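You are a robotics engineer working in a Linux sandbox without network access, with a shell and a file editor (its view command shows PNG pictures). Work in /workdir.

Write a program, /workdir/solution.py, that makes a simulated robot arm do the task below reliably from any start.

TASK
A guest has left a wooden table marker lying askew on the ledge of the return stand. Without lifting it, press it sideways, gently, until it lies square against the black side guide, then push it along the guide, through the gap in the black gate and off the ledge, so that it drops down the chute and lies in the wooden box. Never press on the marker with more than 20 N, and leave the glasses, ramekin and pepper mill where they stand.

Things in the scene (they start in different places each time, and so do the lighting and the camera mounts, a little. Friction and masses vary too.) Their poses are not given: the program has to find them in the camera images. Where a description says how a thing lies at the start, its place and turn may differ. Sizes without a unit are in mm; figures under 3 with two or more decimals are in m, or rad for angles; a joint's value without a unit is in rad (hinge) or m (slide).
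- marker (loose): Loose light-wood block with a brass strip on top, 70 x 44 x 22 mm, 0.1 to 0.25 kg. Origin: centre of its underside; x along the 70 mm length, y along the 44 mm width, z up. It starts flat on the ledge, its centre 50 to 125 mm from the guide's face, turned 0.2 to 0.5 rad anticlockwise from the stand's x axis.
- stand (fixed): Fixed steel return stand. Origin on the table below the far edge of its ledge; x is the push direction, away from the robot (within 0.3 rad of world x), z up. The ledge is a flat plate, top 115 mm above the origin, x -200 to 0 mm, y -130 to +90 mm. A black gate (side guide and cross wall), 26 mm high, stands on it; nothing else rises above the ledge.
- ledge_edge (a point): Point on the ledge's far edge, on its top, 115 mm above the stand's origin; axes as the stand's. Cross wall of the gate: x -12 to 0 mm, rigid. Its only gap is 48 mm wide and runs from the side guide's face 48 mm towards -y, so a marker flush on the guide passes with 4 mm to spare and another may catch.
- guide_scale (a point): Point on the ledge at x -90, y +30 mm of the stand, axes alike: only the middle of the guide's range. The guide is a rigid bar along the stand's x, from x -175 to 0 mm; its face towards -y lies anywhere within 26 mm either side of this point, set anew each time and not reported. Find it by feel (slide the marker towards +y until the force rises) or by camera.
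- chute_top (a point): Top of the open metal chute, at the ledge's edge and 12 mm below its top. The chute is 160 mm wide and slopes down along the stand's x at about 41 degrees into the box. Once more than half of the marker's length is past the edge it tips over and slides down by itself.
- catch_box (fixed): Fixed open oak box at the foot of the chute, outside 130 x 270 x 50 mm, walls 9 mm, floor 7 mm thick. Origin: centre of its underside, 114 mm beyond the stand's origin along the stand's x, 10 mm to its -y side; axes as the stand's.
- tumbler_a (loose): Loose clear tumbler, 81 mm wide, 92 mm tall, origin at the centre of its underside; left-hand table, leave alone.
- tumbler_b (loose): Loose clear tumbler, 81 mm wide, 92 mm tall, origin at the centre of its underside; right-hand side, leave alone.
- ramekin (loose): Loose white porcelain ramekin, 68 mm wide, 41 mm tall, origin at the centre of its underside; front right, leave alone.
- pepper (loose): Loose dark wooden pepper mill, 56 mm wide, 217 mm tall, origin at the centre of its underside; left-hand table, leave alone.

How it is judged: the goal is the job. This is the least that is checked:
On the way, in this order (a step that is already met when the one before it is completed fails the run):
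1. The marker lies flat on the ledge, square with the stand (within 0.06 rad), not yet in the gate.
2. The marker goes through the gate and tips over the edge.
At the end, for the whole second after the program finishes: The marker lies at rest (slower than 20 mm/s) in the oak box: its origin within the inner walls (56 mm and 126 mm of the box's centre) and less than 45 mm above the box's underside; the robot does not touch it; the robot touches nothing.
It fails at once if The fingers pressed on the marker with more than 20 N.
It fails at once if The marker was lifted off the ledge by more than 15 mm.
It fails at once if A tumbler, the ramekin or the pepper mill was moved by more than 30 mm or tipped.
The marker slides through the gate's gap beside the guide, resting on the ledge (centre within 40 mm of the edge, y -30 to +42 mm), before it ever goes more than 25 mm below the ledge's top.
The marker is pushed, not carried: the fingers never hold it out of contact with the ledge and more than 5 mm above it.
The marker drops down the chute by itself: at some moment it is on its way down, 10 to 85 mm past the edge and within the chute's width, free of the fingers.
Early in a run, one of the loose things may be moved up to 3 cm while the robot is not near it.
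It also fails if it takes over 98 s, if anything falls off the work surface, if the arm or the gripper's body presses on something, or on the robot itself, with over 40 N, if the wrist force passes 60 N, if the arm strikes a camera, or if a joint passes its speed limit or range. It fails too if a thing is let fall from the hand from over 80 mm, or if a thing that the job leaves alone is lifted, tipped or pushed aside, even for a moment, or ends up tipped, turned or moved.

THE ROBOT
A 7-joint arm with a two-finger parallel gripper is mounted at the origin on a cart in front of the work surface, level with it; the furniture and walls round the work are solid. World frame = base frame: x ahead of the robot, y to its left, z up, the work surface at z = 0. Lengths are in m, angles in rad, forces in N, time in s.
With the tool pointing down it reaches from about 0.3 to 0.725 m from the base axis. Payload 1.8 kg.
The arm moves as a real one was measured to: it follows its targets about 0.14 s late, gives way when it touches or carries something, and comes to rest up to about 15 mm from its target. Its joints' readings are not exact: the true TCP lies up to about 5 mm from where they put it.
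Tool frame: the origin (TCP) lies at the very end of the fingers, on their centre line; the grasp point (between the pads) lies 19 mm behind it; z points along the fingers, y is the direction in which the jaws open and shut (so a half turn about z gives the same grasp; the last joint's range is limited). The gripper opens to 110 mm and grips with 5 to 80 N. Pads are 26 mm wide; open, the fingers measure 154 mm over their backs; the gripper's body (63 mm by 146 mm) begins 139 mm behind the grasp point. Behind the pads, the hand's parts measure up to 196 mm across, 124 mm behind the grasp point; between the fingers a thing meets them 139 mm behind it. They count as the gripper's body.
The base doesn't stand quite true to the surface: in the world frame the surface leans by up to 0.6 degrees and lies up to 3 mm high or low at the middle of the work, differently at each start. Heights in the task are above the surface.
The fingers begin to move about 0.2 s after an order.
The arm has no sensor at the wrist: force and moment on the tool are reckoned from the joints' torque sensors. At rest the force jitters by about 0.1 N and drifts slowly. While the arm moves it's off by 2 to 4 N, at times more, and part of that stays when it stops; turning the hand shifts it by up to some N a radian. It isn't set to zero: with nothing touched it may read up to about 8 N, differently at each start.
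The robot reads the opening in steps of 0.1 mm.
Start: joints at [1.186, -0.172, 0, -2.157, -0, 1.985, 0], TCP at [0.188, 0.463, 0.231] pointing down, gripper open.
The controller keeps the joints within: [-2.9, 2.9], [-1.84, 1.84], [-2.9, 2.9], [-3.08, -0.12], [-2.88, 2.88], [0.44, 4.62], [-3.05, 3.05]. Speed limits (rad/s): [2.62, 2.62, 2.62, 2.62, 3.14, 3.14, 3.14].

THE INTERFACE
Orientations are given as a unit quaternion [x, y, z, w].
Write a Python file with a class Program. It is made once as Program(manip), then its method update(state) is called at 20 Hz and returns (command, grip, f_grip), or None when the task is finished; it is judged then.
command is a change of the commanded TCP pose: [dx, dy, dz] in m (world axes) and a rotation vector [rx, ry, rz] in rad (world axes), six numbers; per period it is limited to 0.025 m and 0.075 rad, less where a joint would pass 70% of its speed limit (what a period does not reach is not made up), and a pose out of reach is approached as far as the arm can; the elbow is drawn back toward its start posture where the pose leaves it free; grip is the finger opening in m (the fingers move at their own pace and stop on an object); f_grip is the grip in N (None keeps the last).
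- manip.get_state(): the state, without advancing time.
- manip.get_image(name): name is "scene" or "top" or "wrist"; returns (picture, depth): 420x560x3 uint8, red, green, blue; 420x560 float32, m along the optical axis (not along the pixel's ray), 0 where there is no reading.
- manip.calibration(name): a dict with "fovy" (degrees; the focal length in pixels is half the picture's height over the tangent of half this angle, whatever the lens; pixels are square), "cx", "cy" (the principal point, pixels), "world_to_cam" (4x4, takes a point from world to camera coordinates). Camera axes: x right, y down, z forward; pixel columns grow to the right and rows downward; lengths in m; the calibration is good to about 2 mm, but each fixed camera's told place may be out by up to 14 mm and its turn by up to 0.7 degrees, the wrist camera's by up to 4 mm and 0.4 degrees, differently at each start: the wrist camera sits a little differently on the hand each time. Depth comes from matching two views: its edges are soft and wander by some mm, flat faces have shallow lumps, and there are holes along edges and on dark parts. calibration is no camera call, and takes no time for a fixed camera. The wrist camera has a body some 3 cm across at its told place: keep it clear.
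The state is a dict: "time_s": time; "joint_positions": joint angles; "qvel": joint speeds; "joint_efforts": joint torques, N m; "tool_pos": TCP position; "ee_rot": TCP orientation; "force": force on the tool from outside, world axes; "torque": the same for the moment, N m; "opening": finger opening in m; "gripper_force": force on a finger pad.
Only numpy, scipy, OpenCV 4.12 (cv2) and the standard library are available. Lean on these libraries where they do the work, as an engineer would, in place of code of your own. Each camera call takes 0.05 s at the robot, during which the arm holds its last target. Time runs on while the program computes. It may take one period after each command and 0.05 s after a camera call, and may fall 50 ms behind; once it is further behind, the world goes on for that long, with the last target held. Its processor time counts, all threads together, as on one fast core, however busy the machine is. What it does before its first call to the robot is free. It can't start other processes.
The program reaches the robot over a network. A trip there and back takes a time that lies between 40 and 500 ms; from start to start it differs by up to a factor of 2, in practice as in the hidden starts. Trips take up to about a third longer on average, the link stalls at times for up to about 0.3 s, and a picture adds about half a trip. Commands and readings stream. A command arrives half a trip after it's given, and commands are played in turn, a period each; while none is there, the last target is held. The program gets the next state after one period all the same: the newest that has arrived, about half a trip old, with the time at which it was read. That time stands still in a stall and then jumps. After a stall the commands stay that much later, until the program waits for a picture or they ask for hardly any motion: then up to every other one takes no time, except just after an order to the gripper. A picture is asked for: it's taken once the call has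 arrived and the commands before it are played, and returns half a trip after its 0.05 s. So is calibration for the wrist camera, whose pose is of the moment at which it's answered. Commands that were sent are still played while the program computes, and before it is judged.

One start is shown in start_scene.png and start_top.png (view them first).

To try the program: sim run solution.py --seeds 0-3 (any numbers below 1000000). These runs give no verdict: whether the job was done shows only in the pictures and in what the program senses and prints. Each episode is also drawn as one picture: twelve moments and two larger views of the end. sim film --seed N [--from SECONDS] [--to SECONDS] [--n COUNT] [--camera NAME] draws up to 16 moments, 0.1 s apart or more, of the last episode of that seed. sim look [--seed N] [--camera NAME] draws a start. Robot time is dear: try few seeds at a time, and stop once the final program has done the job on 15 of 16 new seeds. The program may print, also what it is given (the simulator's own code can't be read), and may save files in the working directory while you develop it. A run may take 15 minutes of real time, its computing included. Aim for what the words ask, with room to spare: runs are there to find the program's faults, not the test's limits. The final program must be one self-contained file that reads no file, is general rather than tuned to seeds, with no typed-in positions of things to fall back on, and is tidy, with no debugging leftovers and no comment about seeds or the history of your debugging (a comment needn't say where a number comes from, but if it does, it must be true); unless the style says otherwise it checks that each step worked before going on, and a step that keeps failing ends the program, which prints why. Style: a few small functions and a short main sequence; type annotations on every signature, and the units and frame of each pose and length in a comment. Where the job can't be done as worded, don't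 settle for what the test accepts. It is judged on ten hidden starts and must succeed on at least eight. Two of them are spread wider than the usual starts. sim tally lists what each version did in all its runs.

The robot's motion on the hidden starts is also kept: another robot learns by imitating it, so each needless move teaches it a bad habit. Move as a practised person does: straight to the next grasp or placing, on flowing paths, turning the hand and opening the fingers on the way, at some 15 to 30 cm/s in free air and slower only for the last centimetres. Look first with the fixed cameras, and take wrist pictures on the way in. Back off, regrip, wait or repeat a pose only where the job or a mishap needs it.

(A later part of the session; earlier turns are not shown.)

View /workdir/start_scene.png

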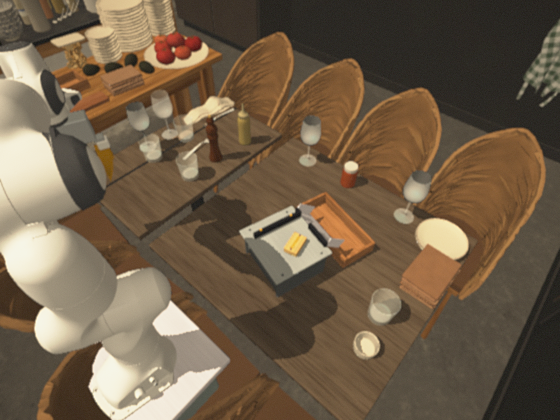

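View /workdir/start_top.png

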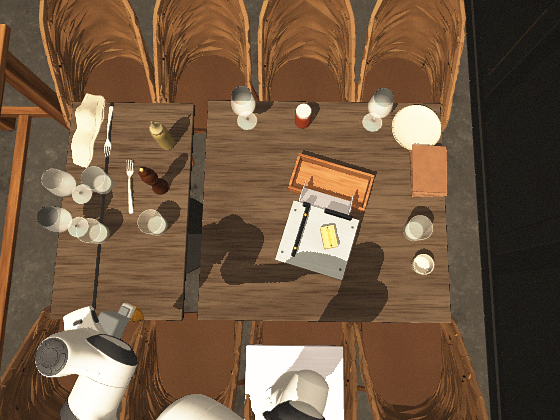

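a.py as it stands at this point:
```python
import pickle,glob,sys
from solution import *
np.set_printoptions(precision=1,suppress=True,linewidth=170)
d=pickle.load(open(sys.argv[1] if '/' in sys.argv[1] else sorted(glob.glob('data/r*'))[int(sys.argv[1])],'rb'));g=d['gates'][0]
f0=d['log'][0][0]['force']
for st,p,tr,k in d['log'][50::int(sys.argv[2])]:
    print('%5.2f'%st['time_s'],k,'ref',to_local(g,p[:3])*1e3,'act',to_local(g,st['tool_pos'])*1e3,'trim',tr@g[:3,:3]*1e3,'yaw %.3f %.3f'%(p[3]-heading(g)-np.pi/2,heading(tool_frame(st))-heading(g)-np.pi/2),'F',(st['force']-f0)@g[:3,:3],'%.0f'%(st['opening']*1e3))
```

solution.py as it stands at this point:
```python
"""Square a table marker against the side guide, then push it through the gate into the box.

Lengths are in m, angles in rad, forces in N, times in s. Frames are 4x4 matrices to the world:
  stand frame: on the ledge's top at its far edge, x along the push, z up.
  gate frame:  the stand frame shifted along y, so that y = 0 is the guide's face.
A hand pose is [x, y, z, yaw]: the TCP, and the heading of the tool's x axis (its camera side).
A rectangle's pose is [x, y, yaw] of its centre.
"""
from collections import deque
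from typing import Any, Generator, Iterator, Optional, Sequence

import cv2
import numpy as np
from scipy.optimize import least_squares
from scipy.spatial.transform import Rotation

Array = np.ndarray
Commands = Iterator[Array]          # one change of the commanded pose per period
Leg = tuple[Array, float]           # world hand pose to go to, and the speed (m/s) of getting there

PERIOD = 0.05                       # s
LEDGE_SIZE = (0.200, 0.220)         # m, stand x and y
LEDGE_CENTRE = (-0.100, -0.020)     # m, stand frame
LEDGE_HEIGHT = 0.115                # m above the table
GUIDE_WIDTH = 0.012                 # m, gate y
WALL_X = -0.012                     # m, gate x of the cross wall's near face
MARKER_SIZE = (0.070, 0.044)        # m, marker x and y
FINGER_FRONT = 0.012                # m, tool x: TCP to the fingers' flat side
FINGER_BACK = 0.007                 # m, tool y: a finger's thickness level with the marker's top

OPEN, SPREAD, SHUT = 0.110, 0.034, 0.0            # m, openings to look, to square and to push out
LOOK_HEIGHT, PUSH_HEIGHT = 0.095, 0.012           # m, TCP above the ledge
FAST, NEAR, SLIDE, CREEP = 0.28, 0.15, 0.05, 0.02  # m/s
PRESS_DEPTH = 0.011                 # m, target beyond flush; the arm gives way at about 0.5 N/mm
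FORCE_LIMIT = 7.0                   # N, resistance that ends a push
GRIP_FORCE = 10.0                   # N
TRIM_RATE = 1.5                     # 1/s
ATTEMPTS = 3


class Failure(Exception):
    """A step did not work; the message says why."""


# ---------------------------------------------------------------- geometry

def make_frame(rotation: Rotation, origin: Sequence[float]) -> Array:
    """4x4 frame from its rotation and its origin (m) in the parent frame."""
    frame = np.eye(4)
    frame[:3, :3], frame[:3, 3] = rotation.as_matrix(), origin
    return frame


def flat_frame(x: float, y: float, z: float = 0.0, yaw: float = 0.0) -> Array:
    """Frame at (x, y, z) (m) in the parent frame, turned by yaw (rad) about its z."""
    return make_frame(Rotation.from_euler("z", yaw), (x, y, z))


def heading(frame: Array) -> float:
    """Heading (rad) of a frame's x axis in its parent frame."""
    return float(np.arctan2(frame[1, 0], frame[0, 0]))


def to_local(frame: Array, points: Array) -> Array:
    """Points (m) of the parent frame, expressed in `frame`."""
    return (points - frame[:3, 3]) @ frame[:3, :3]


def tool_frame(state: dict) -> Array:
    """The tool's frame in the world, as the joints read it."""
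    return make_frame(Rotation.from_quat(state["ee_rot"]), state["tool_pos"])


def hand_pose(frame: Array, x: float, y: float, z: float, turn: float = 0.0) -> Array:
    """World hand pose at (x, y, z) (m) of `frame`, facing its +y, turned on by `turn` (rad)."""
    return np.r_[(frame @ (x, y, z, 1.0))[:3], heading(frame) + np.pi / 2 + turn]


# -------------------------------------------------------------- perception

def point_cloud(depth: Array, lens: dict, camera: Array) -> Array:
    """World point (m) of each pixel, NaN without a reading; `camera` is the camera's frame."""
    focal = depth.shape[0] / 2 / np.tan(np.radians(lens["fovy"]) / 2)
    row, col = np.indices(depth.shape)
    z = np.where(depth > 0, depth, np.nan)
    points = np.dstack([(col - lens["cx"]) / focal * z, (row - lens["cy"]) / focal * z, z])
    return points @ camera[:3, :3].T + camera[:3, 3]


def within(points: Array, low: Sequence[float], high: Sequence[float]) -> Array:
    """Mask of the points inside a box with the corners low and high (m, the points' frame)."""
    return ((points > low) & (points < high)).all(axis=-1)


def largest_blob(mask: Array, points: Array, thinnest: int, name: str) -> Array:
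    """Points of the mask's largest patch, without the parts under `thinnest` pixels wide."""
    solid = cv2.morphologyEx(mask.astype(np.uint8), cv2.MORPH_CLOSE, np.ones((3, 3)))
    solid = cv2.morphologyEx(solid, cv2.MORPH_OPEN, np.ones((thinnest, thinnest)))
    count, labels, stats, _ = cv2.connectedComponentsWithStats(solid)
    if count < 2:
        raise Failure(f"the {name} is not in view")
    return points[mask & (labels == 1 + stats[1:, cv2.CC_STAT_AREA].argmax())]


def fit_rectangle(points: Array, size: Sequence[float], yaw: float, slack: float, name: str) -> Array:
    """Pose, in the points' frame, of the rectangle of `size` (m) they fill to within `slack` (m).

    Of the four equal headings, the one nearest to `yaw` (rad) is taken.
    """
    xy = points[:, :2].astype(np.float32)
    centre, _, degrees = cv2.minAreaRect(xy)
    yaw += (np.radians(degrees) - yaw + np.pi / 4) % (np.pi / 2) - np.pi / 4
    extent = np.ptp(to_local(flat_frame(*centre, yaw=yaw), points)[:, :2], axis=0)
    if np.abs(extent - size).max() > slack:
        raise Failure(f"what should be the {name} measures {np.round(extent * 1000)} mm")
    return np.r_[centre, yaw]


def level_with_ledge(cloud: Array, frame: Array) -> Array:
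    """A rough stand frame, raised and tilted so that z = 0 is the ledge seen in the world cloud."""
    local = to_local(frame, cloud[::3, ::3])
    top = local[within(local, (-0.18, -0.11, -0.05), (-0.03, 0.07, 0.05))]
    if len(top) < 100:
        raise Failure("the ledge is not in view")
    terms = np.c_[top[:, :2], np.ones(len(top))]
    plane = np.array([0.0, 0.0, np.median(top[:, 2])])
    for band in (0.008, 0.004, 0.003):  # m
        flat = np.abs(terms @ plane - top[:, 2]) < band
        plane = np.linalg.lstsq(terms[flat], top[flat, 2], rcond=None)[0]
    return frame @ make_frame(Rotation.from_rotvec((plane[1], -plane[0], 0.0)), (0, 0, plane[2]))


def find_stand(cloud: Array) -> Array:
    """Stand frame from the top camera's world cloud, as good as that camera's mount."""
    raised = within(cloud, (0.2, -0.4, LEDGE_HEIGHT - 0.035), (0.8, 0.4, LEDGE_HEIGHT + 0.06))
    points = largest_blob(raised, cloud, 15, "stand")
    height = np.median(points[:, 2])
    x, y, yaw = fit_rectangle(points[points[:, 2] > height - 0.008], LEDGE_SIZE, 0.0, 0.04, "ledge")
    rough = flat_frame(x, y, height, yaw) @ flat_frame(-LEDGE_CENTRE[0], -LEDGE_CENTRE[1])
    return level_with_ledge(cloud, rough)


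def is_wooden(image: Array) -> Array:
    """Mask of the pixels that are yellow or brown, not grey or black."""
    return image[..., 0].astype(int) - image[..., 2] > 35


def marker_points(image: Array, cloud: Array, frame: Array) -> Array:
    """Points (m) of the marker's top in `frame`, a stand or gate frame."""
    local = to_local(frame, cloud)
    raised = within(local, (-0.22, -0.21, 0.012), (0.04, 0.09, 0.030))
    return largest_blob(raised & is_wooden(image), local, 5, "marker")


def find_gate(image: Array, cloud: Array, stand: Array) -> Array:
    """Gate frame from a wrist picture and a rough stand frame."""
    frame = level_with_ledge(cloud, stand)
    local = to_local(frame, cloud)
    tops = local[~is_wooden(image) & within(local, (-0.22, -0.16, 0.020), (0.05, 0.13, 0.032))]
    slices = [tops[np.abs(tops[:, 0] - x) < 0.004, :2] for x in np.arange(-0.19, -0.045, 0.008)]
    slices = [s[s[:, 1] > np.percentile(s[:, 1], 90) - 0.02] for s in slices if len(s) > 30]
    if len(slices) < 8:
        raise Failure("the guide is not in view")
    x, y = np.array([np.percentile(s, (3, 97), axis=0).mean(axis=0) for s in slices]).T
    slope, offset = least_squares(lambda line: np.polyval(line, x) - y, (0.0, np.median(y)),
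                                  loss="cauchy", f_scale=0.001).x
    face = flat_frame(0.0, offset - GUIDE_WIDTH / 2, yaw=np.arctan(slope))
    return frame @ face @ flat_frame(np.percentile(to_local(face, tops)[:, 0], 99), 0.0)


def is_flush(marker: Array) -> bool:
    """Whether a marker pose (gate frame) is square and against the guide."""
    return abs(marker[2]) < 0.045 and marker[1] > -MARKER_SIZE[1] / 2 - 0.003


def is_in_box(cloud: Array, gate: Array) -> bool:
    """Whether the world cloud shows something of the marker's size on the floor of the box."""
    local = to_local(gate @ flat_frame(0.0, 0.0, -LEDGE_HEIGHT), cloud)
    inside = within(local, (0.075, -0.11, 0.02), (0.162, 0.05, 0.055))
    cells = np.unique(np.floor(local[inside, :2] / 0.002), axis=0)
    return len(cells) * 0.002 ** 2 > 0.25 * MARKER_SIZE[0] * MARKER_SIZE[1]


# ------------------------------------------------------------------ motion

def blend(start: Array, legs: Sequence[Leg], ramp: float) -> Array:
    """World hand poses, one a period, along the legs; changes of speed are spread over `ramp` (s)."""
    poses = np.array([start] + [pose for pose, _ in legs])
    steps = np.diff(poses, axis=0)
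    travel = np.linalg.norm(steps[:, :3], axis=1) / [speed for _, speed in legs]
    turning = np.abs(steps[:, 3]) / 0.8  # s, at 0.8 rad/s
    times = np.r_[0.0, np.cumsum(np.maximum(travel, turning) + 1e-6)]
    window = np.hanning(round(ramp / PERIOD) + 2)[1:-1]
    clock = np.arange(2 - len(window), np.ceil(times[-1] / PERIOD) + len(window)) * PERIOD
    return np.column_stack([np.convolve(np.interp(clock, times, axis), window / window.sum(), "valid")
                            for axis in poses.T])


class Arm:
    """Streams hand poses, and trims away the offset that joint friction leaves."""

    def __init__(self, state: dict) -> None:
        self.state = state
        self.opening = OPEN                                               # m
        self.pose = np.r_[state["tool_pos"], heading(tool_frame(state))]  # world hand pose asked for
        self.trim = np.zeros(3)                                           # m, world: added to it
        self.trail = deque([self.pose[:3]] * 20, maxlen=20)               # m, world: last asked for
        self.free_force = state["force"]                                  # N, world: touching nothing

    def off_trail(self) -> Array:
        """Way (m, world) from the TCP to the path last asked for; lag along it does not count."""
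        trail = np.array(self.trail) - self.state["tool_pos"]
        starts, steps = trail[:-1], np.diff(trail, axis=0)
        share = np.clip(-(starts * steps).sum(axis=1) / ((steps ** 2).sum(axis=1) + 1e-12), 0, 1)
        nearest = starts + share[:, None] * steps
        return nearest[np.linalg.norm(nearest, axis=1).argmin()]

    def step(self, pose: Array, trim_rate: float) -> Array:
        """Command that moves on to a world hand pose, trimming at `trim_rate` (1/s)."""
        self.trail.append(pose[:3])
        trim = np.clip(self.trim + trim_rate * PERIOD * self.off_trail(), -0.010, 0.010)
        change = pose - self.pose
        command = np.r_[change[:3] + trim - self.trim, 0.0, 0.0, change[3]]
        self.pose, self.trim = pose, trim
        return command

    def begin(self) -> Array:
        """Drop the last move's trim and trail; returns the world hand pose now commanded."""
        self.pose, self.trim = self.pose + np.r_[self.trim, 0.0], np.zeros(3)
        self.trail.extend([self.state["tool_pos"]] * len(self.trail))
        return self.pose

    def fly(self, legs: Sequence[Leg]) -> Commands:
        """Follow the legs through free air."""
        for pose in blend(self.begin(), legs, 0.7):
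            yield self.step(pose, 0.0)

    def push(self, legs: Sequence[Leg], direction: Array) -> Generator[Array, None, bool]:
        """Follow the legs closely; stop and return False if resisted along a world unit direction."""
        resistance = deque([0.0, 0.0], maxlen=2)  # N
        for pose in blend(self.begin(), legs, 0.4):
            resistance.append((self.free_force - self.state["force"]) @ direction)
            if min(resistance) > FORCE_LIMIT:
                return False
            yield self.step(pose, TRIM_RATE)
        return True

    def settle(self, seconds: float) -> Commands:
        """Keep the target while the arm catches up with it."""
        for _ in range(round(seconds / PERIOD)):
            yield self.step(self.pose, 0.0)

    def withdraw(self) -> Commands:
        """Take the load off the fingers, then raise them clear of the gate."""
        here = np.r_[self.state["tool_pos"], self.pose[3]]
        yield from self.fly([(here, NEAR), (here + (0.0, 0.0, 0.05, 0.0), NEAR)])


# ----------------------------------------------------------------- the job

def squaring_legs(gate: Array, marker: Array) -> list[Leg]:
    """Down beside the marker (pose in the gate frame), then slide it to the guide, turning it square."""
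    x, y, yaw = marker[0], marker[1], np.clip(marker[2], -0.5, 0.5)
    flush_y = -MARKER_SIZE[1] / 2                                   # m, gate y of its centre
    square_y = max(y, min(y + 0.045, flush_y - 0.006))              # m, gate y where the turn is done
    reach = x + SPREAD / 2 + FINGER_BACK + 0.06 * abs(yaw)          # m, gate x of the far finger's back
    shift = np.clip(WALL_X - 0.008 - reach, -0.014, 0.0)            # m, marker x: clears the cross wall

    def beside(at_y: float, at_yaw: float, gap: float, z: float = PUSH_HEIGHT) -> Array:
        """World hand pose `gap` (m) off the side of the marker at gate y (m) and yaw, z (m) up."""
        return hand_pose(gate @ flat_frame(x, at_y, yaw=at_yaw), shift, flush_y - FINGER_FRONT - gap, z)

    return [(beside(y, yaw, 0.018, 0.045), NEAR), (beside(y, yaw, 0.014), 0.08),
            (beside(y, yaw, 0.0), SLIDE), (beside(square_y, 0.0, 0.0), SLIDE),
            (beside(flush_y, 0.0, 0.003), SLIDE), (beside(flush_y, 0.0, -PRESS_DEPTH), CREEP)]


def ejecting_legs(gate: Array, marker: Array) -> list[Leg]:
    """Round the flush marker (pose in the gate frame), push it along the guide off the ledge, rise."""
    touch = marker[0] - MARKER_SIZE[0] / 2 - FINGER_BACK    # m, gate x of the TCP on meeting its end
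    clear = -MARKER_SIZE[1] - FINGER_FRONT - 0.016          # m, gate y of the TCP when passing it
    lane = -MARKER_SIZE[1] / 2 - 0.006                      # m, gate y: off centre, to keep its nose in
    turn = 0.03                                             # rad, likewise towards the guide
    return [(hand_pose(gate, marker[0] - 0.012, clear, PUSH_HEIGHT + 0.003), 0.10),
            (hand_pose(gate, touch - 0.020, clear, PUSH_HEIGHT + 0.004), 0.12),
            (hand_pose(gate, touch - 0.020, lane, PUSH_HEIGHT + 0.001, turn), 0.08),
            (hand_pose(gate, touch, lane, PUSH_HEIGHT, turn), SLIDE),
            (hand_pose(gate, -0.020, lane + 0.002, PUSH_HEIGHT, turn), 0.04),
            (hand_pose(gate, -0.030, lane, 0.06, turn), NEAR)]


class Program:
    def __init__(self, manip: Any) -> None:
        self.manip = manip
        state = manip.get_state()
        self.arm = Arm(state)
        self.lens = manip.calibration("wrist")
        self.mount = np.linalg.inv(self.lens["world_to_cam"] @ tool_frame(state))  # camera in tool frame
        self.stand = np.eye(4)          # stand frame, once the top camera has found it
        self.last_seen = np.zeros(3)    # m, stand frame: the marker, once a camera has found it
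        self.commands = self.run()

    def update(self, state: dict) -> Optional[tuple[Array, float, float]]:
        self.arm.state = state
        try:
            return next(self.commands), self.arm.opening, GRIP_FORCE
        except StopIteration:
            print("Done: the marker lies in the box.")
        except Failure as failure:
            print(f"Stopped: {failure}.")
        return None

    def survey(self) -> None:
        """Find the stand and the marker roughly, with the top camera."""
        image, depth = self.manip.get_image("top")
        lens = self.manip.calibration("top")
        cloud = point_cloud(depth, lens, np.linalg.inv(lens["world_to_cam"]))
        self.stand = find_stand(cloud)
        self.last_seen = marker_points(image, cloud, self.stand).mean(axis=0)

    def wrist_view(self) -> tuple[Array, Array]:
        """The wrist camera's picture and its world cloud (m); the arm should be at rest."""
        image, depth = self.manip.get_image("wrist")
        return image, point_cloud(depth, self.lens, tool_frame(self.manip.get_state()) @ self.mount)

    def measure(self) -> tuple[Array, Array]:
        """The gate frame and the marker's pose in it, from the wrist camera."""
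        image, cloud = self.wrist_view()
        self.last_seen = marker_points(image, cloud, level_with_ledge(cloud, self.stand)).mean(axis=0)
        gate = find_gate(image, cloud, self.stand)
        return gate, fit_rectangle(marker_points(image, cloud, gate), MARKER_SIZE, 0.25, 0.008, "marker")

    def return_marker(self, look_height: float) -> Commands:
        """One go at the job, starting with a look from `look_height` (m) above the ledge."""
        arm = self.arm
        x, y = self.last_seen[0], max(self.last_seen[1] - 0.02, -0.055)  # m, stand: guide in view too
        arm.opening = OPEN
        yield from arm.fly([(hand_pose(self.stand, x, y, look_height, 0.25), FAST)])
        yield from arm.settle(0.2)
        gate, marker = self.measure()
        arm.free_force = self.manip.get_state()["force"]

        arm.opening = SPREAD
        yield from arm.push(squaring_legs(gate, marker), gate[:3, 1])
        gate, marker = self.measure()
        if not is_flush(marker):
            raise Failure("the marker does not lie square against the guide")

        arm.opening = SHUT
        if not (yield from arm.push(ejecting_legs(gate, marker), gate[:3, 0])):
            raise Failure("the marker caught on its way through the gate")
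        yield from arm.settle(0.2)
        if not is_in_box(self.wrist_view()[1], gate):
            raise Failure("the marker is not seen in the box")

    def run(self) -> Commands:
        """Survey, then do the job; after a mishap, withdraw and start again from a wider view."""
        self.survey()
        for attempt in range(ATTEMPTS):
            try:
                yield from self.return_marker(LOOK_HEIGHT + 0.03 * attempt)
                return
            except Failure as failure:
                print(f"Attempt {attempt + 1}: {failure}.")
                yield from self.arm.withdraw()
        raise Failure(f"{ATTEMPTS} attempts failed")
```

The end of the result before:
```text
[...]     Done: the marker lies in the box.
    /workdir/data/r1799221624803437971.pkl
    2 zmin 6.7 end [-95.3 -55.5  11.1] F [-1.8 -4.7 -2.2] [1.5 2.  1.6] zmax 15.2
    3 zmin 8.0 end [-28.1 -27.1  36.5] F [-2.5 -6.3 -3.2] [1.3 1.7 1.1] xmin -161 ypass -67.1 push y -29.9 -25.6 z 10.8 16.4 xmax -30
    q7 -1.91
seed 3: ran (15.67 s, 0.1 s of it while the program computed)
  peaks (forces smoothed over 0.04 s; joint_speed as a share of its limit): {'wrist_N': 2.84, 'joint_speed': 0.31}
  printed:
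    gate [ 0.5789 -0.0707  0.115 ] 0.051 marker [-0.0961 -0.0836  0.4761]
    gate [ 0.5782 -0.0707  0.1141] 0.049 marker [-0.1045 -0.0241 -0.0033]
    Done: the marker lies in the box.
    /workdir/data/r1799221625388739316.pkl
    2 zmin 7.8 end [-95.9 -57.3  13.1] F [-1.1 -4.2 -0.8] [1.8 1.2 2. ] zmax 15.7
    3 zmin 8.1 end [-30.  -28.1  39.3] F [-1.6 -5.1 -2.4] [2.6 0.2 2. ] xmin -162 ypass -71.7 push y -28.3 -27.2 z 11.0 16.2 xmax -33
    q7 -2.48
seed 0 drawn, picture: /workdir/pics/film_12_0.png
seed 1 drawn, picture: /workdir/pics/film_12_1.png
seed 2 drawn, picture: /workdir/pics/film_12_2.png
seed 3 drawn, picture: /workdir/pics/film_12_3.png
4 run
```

```bash
cd /workdir; cat > w.py <<'E'
import pickle,glob,sys
from solution import *
rows=[]
for f in sorted(glob.glob('data/r*'))[-int(sys.argv[1]):]:
    d=pickle.load(open(f,'rb'));P=d['pics']
    n,(im,dp),st,_=P[2];cl=point_cloud(dp,d['lens'],tool_frame(st)@d['mount']);g=d['gates'][1]
    p=marker_points(im,cl,g);print(f[-10:],np.percentile(p[:,1],[0,1,99,100]).round(4),np.ptp(p[:,0]).round(4),[np.abs(q[2]['qvel']).max().round(3) for q in P])
    rows.append(np.hstack([P[1][1][0],cv2.resize(im[90:300,140:420],None,fx=2,fy=2),P[-1][1][0]])[...,::-1])
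cv2.imwrite('o.png',np.vstack(rows))
E
python w.py 4; python a.py data/r1799221625537279528.pkl 3 | sed -n '28,90p'; sim film --seed 1 --from 4 --to 14.5 --n 16 --camera wrist
```

View /workdir/o.png

```text
464933.pkl [-0.0503 -0.0454 -0.0003  0.0004] 0.0726 [np.float64(0.001), np.float64(0.074), np.float64(0.016), np.float64(0.003)]
437971.pkl [-0.0481 -0.0451 -0.0005  0.0005] 0.0718 [np.float64(0.001), np.float64(0.073), np.float64(0.021), np.float64(0.004)]
739316.pkl [-0.0489 -0.045  -0.0003  0.0005] 0.0719 [np.float64(0.001), np.float64(0.093), np.float64(0.027), np.float64(0.002)]
279528.pkl [-0.0492 -0.0448 -0.0002  0.0004] 0.0718 [np.float64(0.001), np.float64(0.056), np.float64(0.007), np.float64(0.001)]
 7.67 2 ref [-82.8 -53.7  12. ] act [-86.2 -67.1  14.2] trim [5.1 3.9 3.5] yaw 0.000 0.020 F [-0.7 -0.3 -1.1] 34
 7.82 2 ref [-82.8 -50.7  12. ] act [-84.9 -60.4  14.5] trim [5.7 3.9 2.9] yaw 0.000 0.020 F [-0.6 -0.3 -0.9] 34
 7.96 2 ref [-82.8 -47.8  12. ] act [-83.5 -55.5  14.2] trim [6.  3.9 2.4] yaw 0.000 0.020 F [-1.4 -2.1  0.1] 34
 8.12 2 ref [-82.8 -45.5  12. ] act [-83.1 -55.6  13.9] trim [6.1 3.9 2. ] yaw 0.000 0.017 F [-1.4 -1.9  0.2] 34
 8.25 2 ref [-82.8 -45.   12. ] act [-83.1 -55.2  13.8] trim [6.2 3.9 1.6] yaw 0.000 0.016 F [-1.8 -3.7  1.3] 34
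 8.89 3 ref [-77.  -41.7  13.5] act [-83.2 -54.8  13.6] trim [ 0. -0.  0.] yaw 0.000 0.011 F [-2.1 -5.8  2.3] 34
 9.02 3 ref [-81.1 -48.   13.6] act [-83.2 -54.8  13.6] trim [ 0. -0.  0.] yaw 0.001 0.011 F [-2.  -5.8  2.3] 34
 9.18 3 ref [-88.8 -60.   13.9] act [-83.2 -54.8  13.6] trim [ 0. -0.  0.] yaw 0.002 0.011 F [-2.1 -5.9  2.3] 34
 9.33 3 ref [-99.3 -69.6  14.3] act [-83.2 -54.9  13.6] trim [ 0.1 -0.   0.1] yaw 0.002 0.011 F [-2.1 -5.   2.2] 34
 9.45 3 ref [-115.2  -72.2   14.6] act [-83.1 -55.4  13.5] trim [0.  0.1 0.1] yaw 0.003 0.010 F [-0.6 -1.9 -0.5] 7
 9.62 3 ref [-132.9  -72.1   15. ] act [-84.3 -57.1  11.9] trim [-0.   0.3  0.4] yaw 0.003 0.008 F [-0.3  1.   0.4] 0
 9.79 3 ref [-144.5  -67.9   15. ] act [-89.9 -63.5   7.7] trim [-0.3  0.6  1.5] yaw 0.006 0.000 F [ 0.4 -0.2 -0.3] 0
 9.94 3 ref [-146.6  -57.3   14.3] act [-101.5  -68.     6.3] trim [-0.3  0.4  3.2] yaw 0.013 -0.002 F [ 0.8 -0.9  0.4] 0
10.09 3 ref [-146.7  -45.4   13.6] act [-118.8  -67.7    7.7] trim [-0.2 -0.4  4.9] yaw 0.021 0.008 F [-0.4  0.2  0. ] 0
10.22 3 ref [-146.2  -34.2   12.8] act [-133.7  -65.2   10.3] trim [-0.2 -1.8  6.1] yaw 0.029 0.016 F [-0.4 -0.9 -0.8] 0
10.40 3 ref [-142.1  -28.8   12.3] act [-143.7  -57.5   13.7] trim [-1.3 -2.   6.6] yaw 0.032 0.025 F [-1.1 -0.9 -0.2] 0
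10.52 3 ref [-134.9  -28.3   11.9] act [-145.4  -50.6   14.4] trim [-1.6 -2.   6.5] yaw 0.033 0.031 F [-1.3 -0.4 -0.6] 0
10.69 3 ref [-127.7  -28.3   11.5] act [-148.2  -41.3   14.6] trim [-1.5 -2.   6.2] yaw 0.033 0.040 F [-0.8 -0.5 -0.2] 0
10.84 3 ref [-121.3  -28.2   11.4] act [-149.1  -35.8   15.6] trim [-0.9 -2.1  5.8] yaw 0.033 0.045 F [-1.8 -0.3  0.3] 0
10.99 3 ref [-115.3  -28.    11.4] act [-145.6  -33.7   17.7] trim [-0.8 -2.2  4.8] yaw 0.033 0.046 F [-2.1 -0.1 -0.6] 0
11.15 3 ref [-109.3  -27.9   11.4] act [-139.1  -31.7   18.4] trim [-1.2 -1.8  3.5] yaw 0.033 0.044 F [-2.8 -0.5 -0.7] 0
11.29 3 ref [-103.3  -27.8   11.4] act [-132.4  -30.8   17.3] trim [-1.3 -1.2  2.1] yaw 0.033 0.041 F [-3.3 -0.8 -1. ] 0
11.43 3 ref [-97.3 -27.7  11.4] act [-126.3  -30.3   15.9] trim [-1.3 -0.7  1.1] yaw 0.033 0.037 F [-2.8 -0.4 -0.9] 0
11.58 3 ref [-91.3 -27.5  11.4] act [-120.1  -29.5   14.2] trim [-1.3 -0.3  0.4] yaw 0.033 0.034 F [-3.  -0.2 -0.2] 0
11.74 3 ref [-85.3 -27.4  11.4] act [-114.3  -28.3   13.2] trim [-1.3 -0.2 -0.1] yaw 0.033 0.032 F [-2.6 -0.6  0.1] 0
11.88 3 ref [-79.3 -27.3  11.4] act [-109.1  -27.3   12.4] trim [-1.3 -0.3 -0.4] yaw 0.033 0.030 F [-2.3 -0.3 -0.2] 0
12.03 3 ref [-73.3 -27.1  11.3] act [-102.5  -26.2   11.4] trim [-1.3 -0.5 -0.5] yaw 0.033 0.027 F [-2.  -0.6 -0.4] 0
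12.19 3 ref [-67.3 -27.   11.3] act [-95.7 -25.5  10.6] trim [-1.3 -1.  -0.3] yaw 0.033 0.024 F [-2.1 -0.2 -0.5] 0
12.34 3 ref [-61.3 -26.9  11.3] act [-89.6 -25.2  10.3] trim [-1.3 -1.5 -0.1] yaw 0.033 0.022 F [-3.1  0.4  0.4] 0
12.47 3 ref [-55.3 -26.8  11.3] act [-84.1 -25.2  10.3] trim [-1.3 -2.   0.1] yaw 0.033 0.022 F [-2.7  0.3  0.4] 0
12.64 3 ref [-49.3 -26.6  11.3] act [-77.3 -25.5  10.3] trim [-1.3 -2.4  0.4] yaw 0.033 0.022 F [-2.5  0.7  0.2] 0
12.79 3 ref [-43.3 -26.5  11.3] act [-71.3 -26.   10.4] trim [-1.3 -2.7  0.6] yaw 0.033 0.022 F [-2.1  1.2 -0.2] 0
12.94 3 ref [-37.3 -26.4  11.3] act [-65.2 -26.5  10.3] trim [-1.3 -2.9  0.8] yaw 0.033 0.022 F [-2.   0.2  0.1] 0
13.09 3 ref [-31.3 -26.2  11.3] act [-59.2 -26.9  10.4] trim [-1.3 -2.9  1. ] yaw 0.033 0.022 F [-1.8  0.4  0.2] 0
13.22 3 ref [-25.5 -26.1  11.7] act [-53.8 -27.2  10.4] trim [-1.3 -2.8  1.2] yaw 0.033 0.022 F [-1.9 -0.1  0.1] 0
13.40 3 ref [-23.2 -26.4  19.4] act [-46.8 -27.4  10.5] trim [-1.3 -2.7  1.4] yaw 0.033 0.022 F [-3.3 -0.6 -0.1] 0
13.55 3 ref [-26.5 -27.3  38.7] act [-40.8 -27.4  10.6] trim [-1.3 -2.5  1.6] yaw 0.033 0.022 F [-3.5  0.1 -0.2] 0
13.68 3 ref [-29.8 -28.   55.1] act [-35.6 -27.3  11.1] trim [-1.3 -2.2  1.7] yaw 0.033 0.023 F [-2.8 -0.6 -0.2] 0
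13.84 3 ref [-30.7 -28.2  59.2] act [-30.9 -27.3  15. ] trim [-1.3 -2.   1.3] yaw 0.033 0.022 F [-1.5 -0.2 -1.9] 0
13.99 3 ref [-30.7 -28.2  59.3] act [-28.9 -26.9  25.8] trim [-1.3 -1.9  0.8] yaw 0.033 0.022 F [-2.2  0.4 -1.3] 0
14.12 4 ref [-30.7 -28.2  59.3] act [-28.1 -26.4  39. ] trim [-1.3 -1.9  0.8] yaw 0.033 0.022 F [-1.4  0.2 -1. ] 0
picture: /workdir/pics/part_0_1.png
```

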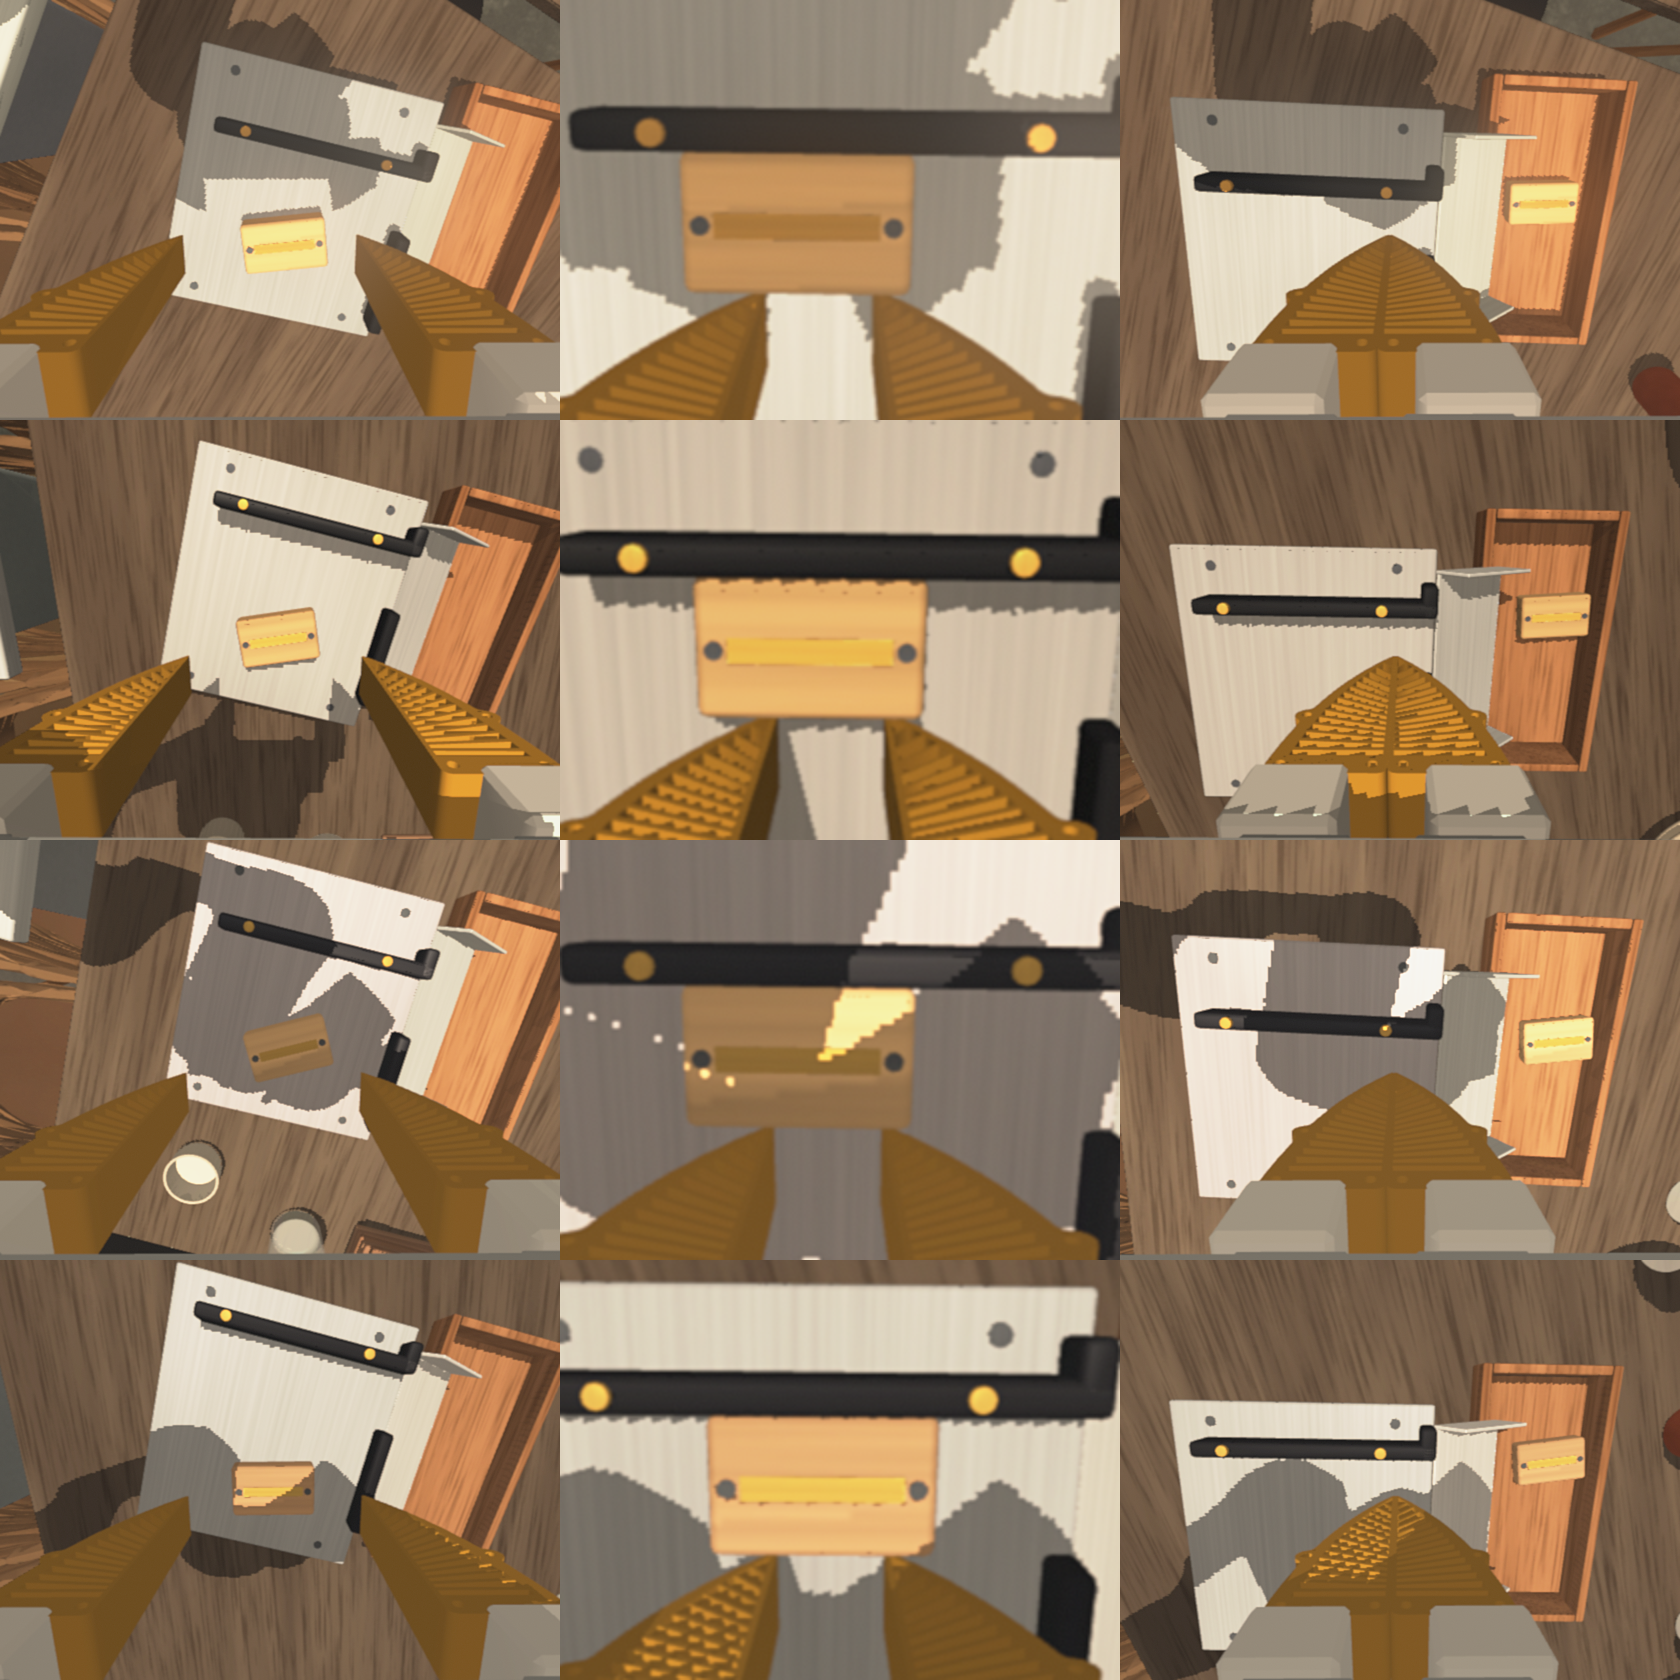

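```bash
cd /workdir; python - <<'E'
s=open('solution.py').read()
a=s.index('    xy = points[:, :2]');b=s.index('def level_with')
s=s[:a]+'''    def in_rectangle(pose: Array) -> Array:
        return to_local(flat_frame(pose[0], pose[1], yaw=pose[2]), points)[:, :2]

    def overhang(pose: Array) -> Array:
        return np.maximum(np.abs(in_rectangle(pose)) - 0.46 * np.array(size), 0.0).ravel()

    centre, _, degrees = cv2.minAreaRect(points[:, :2].astype(np.float32))
    yaw += (np.radians(degrees) - yaw + np.pi / 4) % (np.pi / 2) - np.pi / 4
    pose = least_squares(overhang, (*centre, yaw), loss="soft_l1", f_scale=0.002,
                         x_scale=(0.001, 0.001, 0.03), max_nfev=12).x
    extent = np.ptp(np.percentile(in_rectangle(pose), (1, 99), axis=0), axis=0)
    if np.abs(extent - size).max() > slack:
        raise Failure(f"what should be the {name} measures {np.round(extent * 1000)} mm")
    return pose


'''+s[b:]
s=s.replace('image[..., 2] > 35','image[..., 2] > 50')
s=s.replace('''    def step(self, pose: Array, trim_rate: float) -> Array:
        """Command that moves on to a world hand pose, trimming at `trim_rate` (1/s)."""
        self.trail.append(pose[:3])
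        trim = np.clip(self.trim + trim_rate * PERIOD * self.off_trail(), -0.010, 0.010)
        change = pose - self.pose
''','''    def step(self, pose: Array, trimmed: bool = False) -> Array:
        """Command that moves on to a world hand pose; quick moves are over too soon to be trimmed."""
        self.trail.append(pose[:3])
        change, trim = pose - self.pose, self.trim
        if trimmed and np.linalg.norm(change[:3]) < 1.1 * SLIDE * PERIOD:
            trim = np.clip(trim + TRIM_RATE * PERIOD * self.off_trail(), -0.010, 0.010)
''')
s=s.replace('self.step(pose, 0.0)','self.step(pose)').replace('self.step(self.pose, 0.0)','self.step(self.pose)').replace('self.step(pose, TRIM_RATE)','self.step(pose, trimmed=True)')
s=s.replace('clear, PUSH_HEIGHT + 0.003','clear, PUSH_HEIGHT + 0.005').replace('clear, PUSH_HEIGHT + 0.004','clear, PUSH_HEIGHT + 0.005').replace('lane, PUSH_HEIGHT + 0.001','lane, PUSH_HEIGHT')
open('solution.py','w').write(s)
E
cat > t2.py <<'E'
import pickle,glob,sys,time
from solution import *
for f in sorted(glob.glob('data/r*'))[-int(sys.argv[1]):]:
    d=pickle.load(open(f,'rb'));P=d['pics']
    n,(im,dp),st,c=P[0];cl=point_cloud(dp,c,np.linalg.inv(c['world_to_cam']));s=find_stand(cl);mp=marker_points(im,cl,s)
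    print(f[-10:],'top',len(mp),'err',(to_local(d['gates'][0],(s@np.r_[mp.mean(0),1])[:3])).round(3),round(heading(s)-heading(d['gates'][0]),3))
    for k in (1,2):
        n,(im,dp),st,_=P[k];cl=point_cloud(dp,d['lens'],tool_frame(st)@d['mount']);g=find_gate(im,cl,s)
        p=marker_points(im,cl,g);t=time.process_time();m=fit_rectangle(p,MARKER_SIZE,.25,.008,'m');t=time.process_time()-t
        L=to_local(g,cl);rb=im[...,0].astype(int)-im[...,2]
        Lm=to_local(flat_frame(m[0],m[1],yaw=m[2]),L)
        print('   ',m.round(4),np.ptp(np.percentile(to_local(flat_frame(m[0],m[1],yaw=m[2]),p)[:,:2],(1,99),axis=0),axis=0).round(4),'%.3f'%t,'guide R-B',np.percentile(rb[within(L,(-.14,.001,.02),(-.05,.011,.03))],[50,98]),'marker',np.percentile(rb[within(Lm,(-.033,-.02,.015),(.033,.02,.03))],[4,50]))
E
python t2.py 5
```

View /workdir/pics/part_0_1.png

```text
232593.pkl top 277 err [-0.091 -0.095  0.034] -0.008
    [-0.0953 -0.0955  0.3839] [0.068  0.0442] 0.008 guide R-B [ 6. 12.] marker [117. 122.]
    [-0.1006 -0.0228 -0.0006] [0.0678 0.0444] 0.034 guide R-B [4. 7.] marker [118. 125.]
464933.pkl top 300 err [-0.103 -0.062  0.012] -0.014
    [-0.0982 -0.0776  0.3402] [0.068 0.044] 0.012 guide R-B [11. 14.] marker [ 94. 101.]
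    [-0.1077 -0.0225 -0.0041] [0.0676 0.0447] 0.041 guide R-B [15. 19.] marker [ 92. 106.]
437971.pkl top 277 err [-0.091 -0.095  0.034] -0.006
    [-0.0953 -0.0956  0.3912] [0.0678 0.0443] 0.027 guide R-B [ 6. 12.] marker [117. 122.]
    [-0.0989 -0.0226 -0.0025] [0.0675 0.044 ] 0.030 guide R-B [4. 7.] marker [118.84 125.  ]
739316.pkl top 270 err [-0.1   -0.097  0.026] -0.015
    [-0.0963 -0.082   0.478 ] [0.0672 0.0432] 0.031 guide R-B [ 1. 11.] marker [65. 79.]
    [-0.1038 -0.0222 -0.0068] [0.0674 0.0441] 0.038 guide R-B [1. 9.] marker [66. 80.]
279528.pkl top 305 err [-0.08  -0.121  0.023] 0.002
    [-0.0831 -0.1172  0.2493] [0.0668 0.044 ] 0.021 guide R-B [4. 5.] marker [ 62. 115.]
    [-0.0837 -0.0222 -0.0015] [0.0675 0.0442] 0.037 guide R-B [3. 5.] marker [114. 116.]
```

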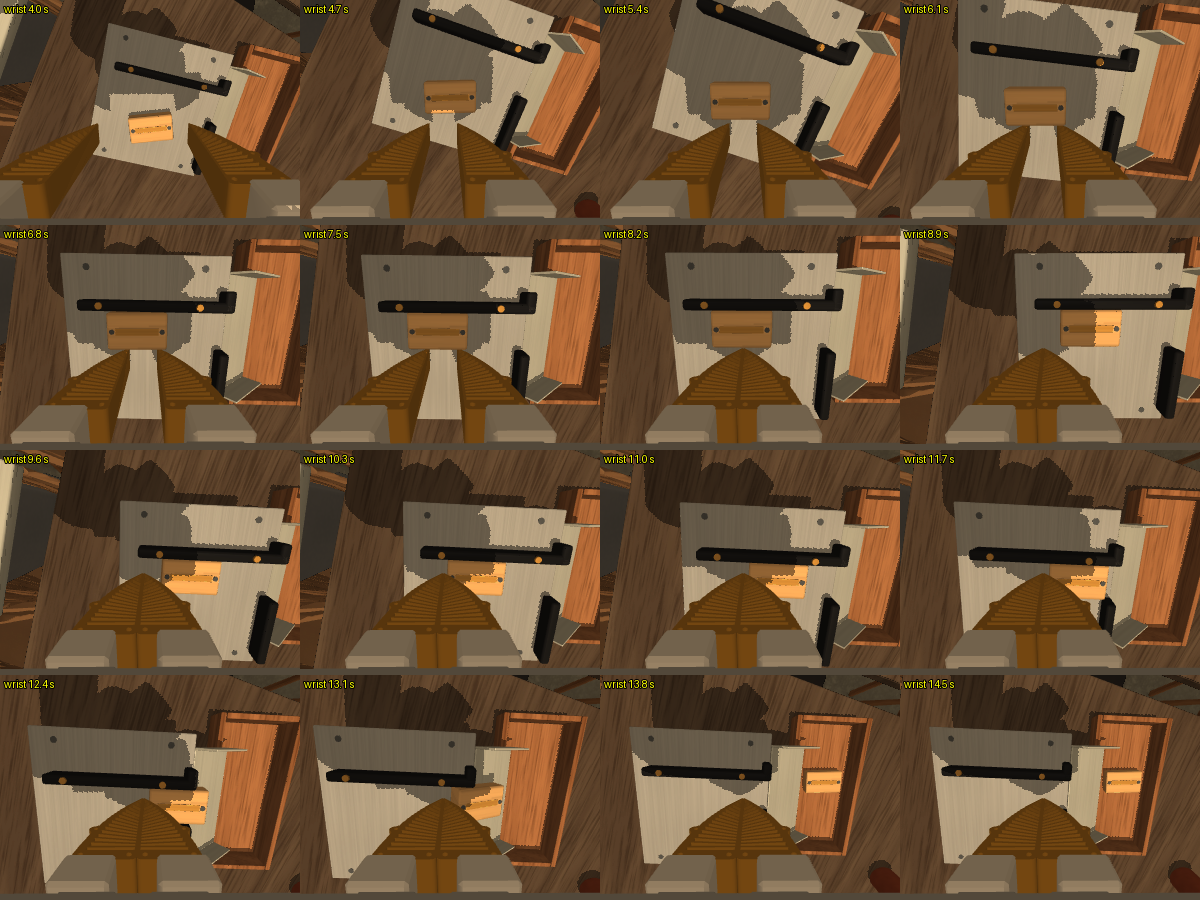

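```bash
cd /workdir; sed -i 's/image\[..., 2\] > 50/image[..., 2] > 38/' solution.py
cat solution.py tail.py > dev.py
cat > hack.py <<'E'

_n=[0];_sq=squaring_legs;_fl=is_flush
def squaring_legs(g,m):
    _n[0]+=1
    return _sq(g@flat_frame(0,-.024),m+(0,.024,0)) if _n[0]==1 else _sq(g,m)
E
cat dev.py hack.py > m1.py
cat dev.py hack.py > m2.py; cat >> m2.py <<'E'
def is_flush(m): return _n[0]==1 or _fl(m)
_ej=ejecting_legs
def ejecting_legs(g,m): return _ej(g@flat_frame(0,-.018),m) if _n[0]==1 else _ej(g,m)
E
sim run m1.py --seeds 4; sim run m2.py --seeds 5-6
```

```text
seed 4: ran (20.69 s, 0.22 s of it while the program computed)
  peaks (forces smoothed over 0.04 s; joint_speed as a share of its limit): {'wrist_N': 5.97, 'joint_speed': 0.28}
  printed:
    gate [ 0.6547 -0.0479  0.1152] -0.248 marker [-0.0955 -0.075   0.3061]
    gate [ 0.6539 -0.0479  0.1159] -0.249 marker [-0.0966 -0.0296  0.0162]
    Attempt 1: the marker does not lie square against the guide.
    gate [ 0.6546 -0.0471  0.1144] -0.241 marker [-0.0969 -0.0286  0.0066]
    gate [ 0.6548 -0.0481  0.1146] -0.25 marker [-0.097  -0.0229  0.0155]
    Done: the marker lies in the box.
    /workdir/data/r1799221740921229400.pkl
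    2 zmin 6.9 end [-89.9 -72.6   7.5] F [-1.5 -3.1 -0.2] [0.7 2.  2. ] zmax 14.4
    3 zmin 7.2 end [-91.6 -43.5 103.4] F [-0.7 -1.9 -1.9] [1.2 1.  0.9] xmin -94 ypass -71.3 push y -66.3 -43.5 z 11.0 103.4 xmax -90
    q7 -1.91
seed 4 drawn, picture: /workdir/pics/film_13_4.png
1 run
seed 5: ran (14.38 s, 0.16 s of it while the program computed)
  peaks (forces smoothed over 0.04 s; joint_speed as a share of its limit): {'wrist_N': 1.62, 'joint_speed': 0.28}
  printed:
    gate [5.893e-01 5.000e-04 1.131e-01] -0.129 marker [-0.0954 -0.0719  0.451 ]
    gate [ 0.5897 -0.0009  0.113 ] -0.133 marker [-0.0985 -0.0346  0.0078]
    Done: the marker lies in the box.
    /workdir/data/r1799221784014550142.pkl
    2 zmin 5.8 end [-89.6 -77.8  10.6] F [-0.2 -1.5 -0.4] [2.5 2.1 2.8] zmax 15.5
    3 zmin 9.9 end [-26.6 -45.7  43.5] F [-1.3 -0.1 -1. ] [2.6 2.2 2.5] xmin -159 ypass -86.8 push y -47.5 -44.0 z 11.2 14.3 xmax -29
    q7 -2.05
seed 6: ran (14.85 s, 0.1 s of it while the program computed)
  peaks (forces smoothed over 0.04 s; joint_speed as a share of its limit): {'wrist_N': 2.03, 'joint_speed': 0.28}
  printed:
    gate [0.5828 0.0606 0.1217] -0.072 marker [-0.108  -0.084   0.4382]
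    gate [0.5831 0.0602 0.1217] -0.075 marker [-0.1102 -0.0367  0.0207]
    Done: the marker lies in the box.
    /workdir/data/r1799221784946026436.pkl
    2 zmin 7.1 end [-104.2  -77.6   10.4] F [-1.4 -2.6 -0.7] [1.6 0.9 2. ] zmax 15.6
    3 zmin 10.3 end [-28.1 -45.1  34.8] F [-2.4 -1.  -1.3] [1.9 2.3 2.6] xmin -170 ypass -88.3 push y -47.7 -43.0 z 11.2 13.2 xmax -31
    q7 -1.98
seed 5 drawn, picture: /workdir/pics/film_15_5.png
seed 6 drawn, picture: /workdir/pics/film_15_6.png
2 run
```

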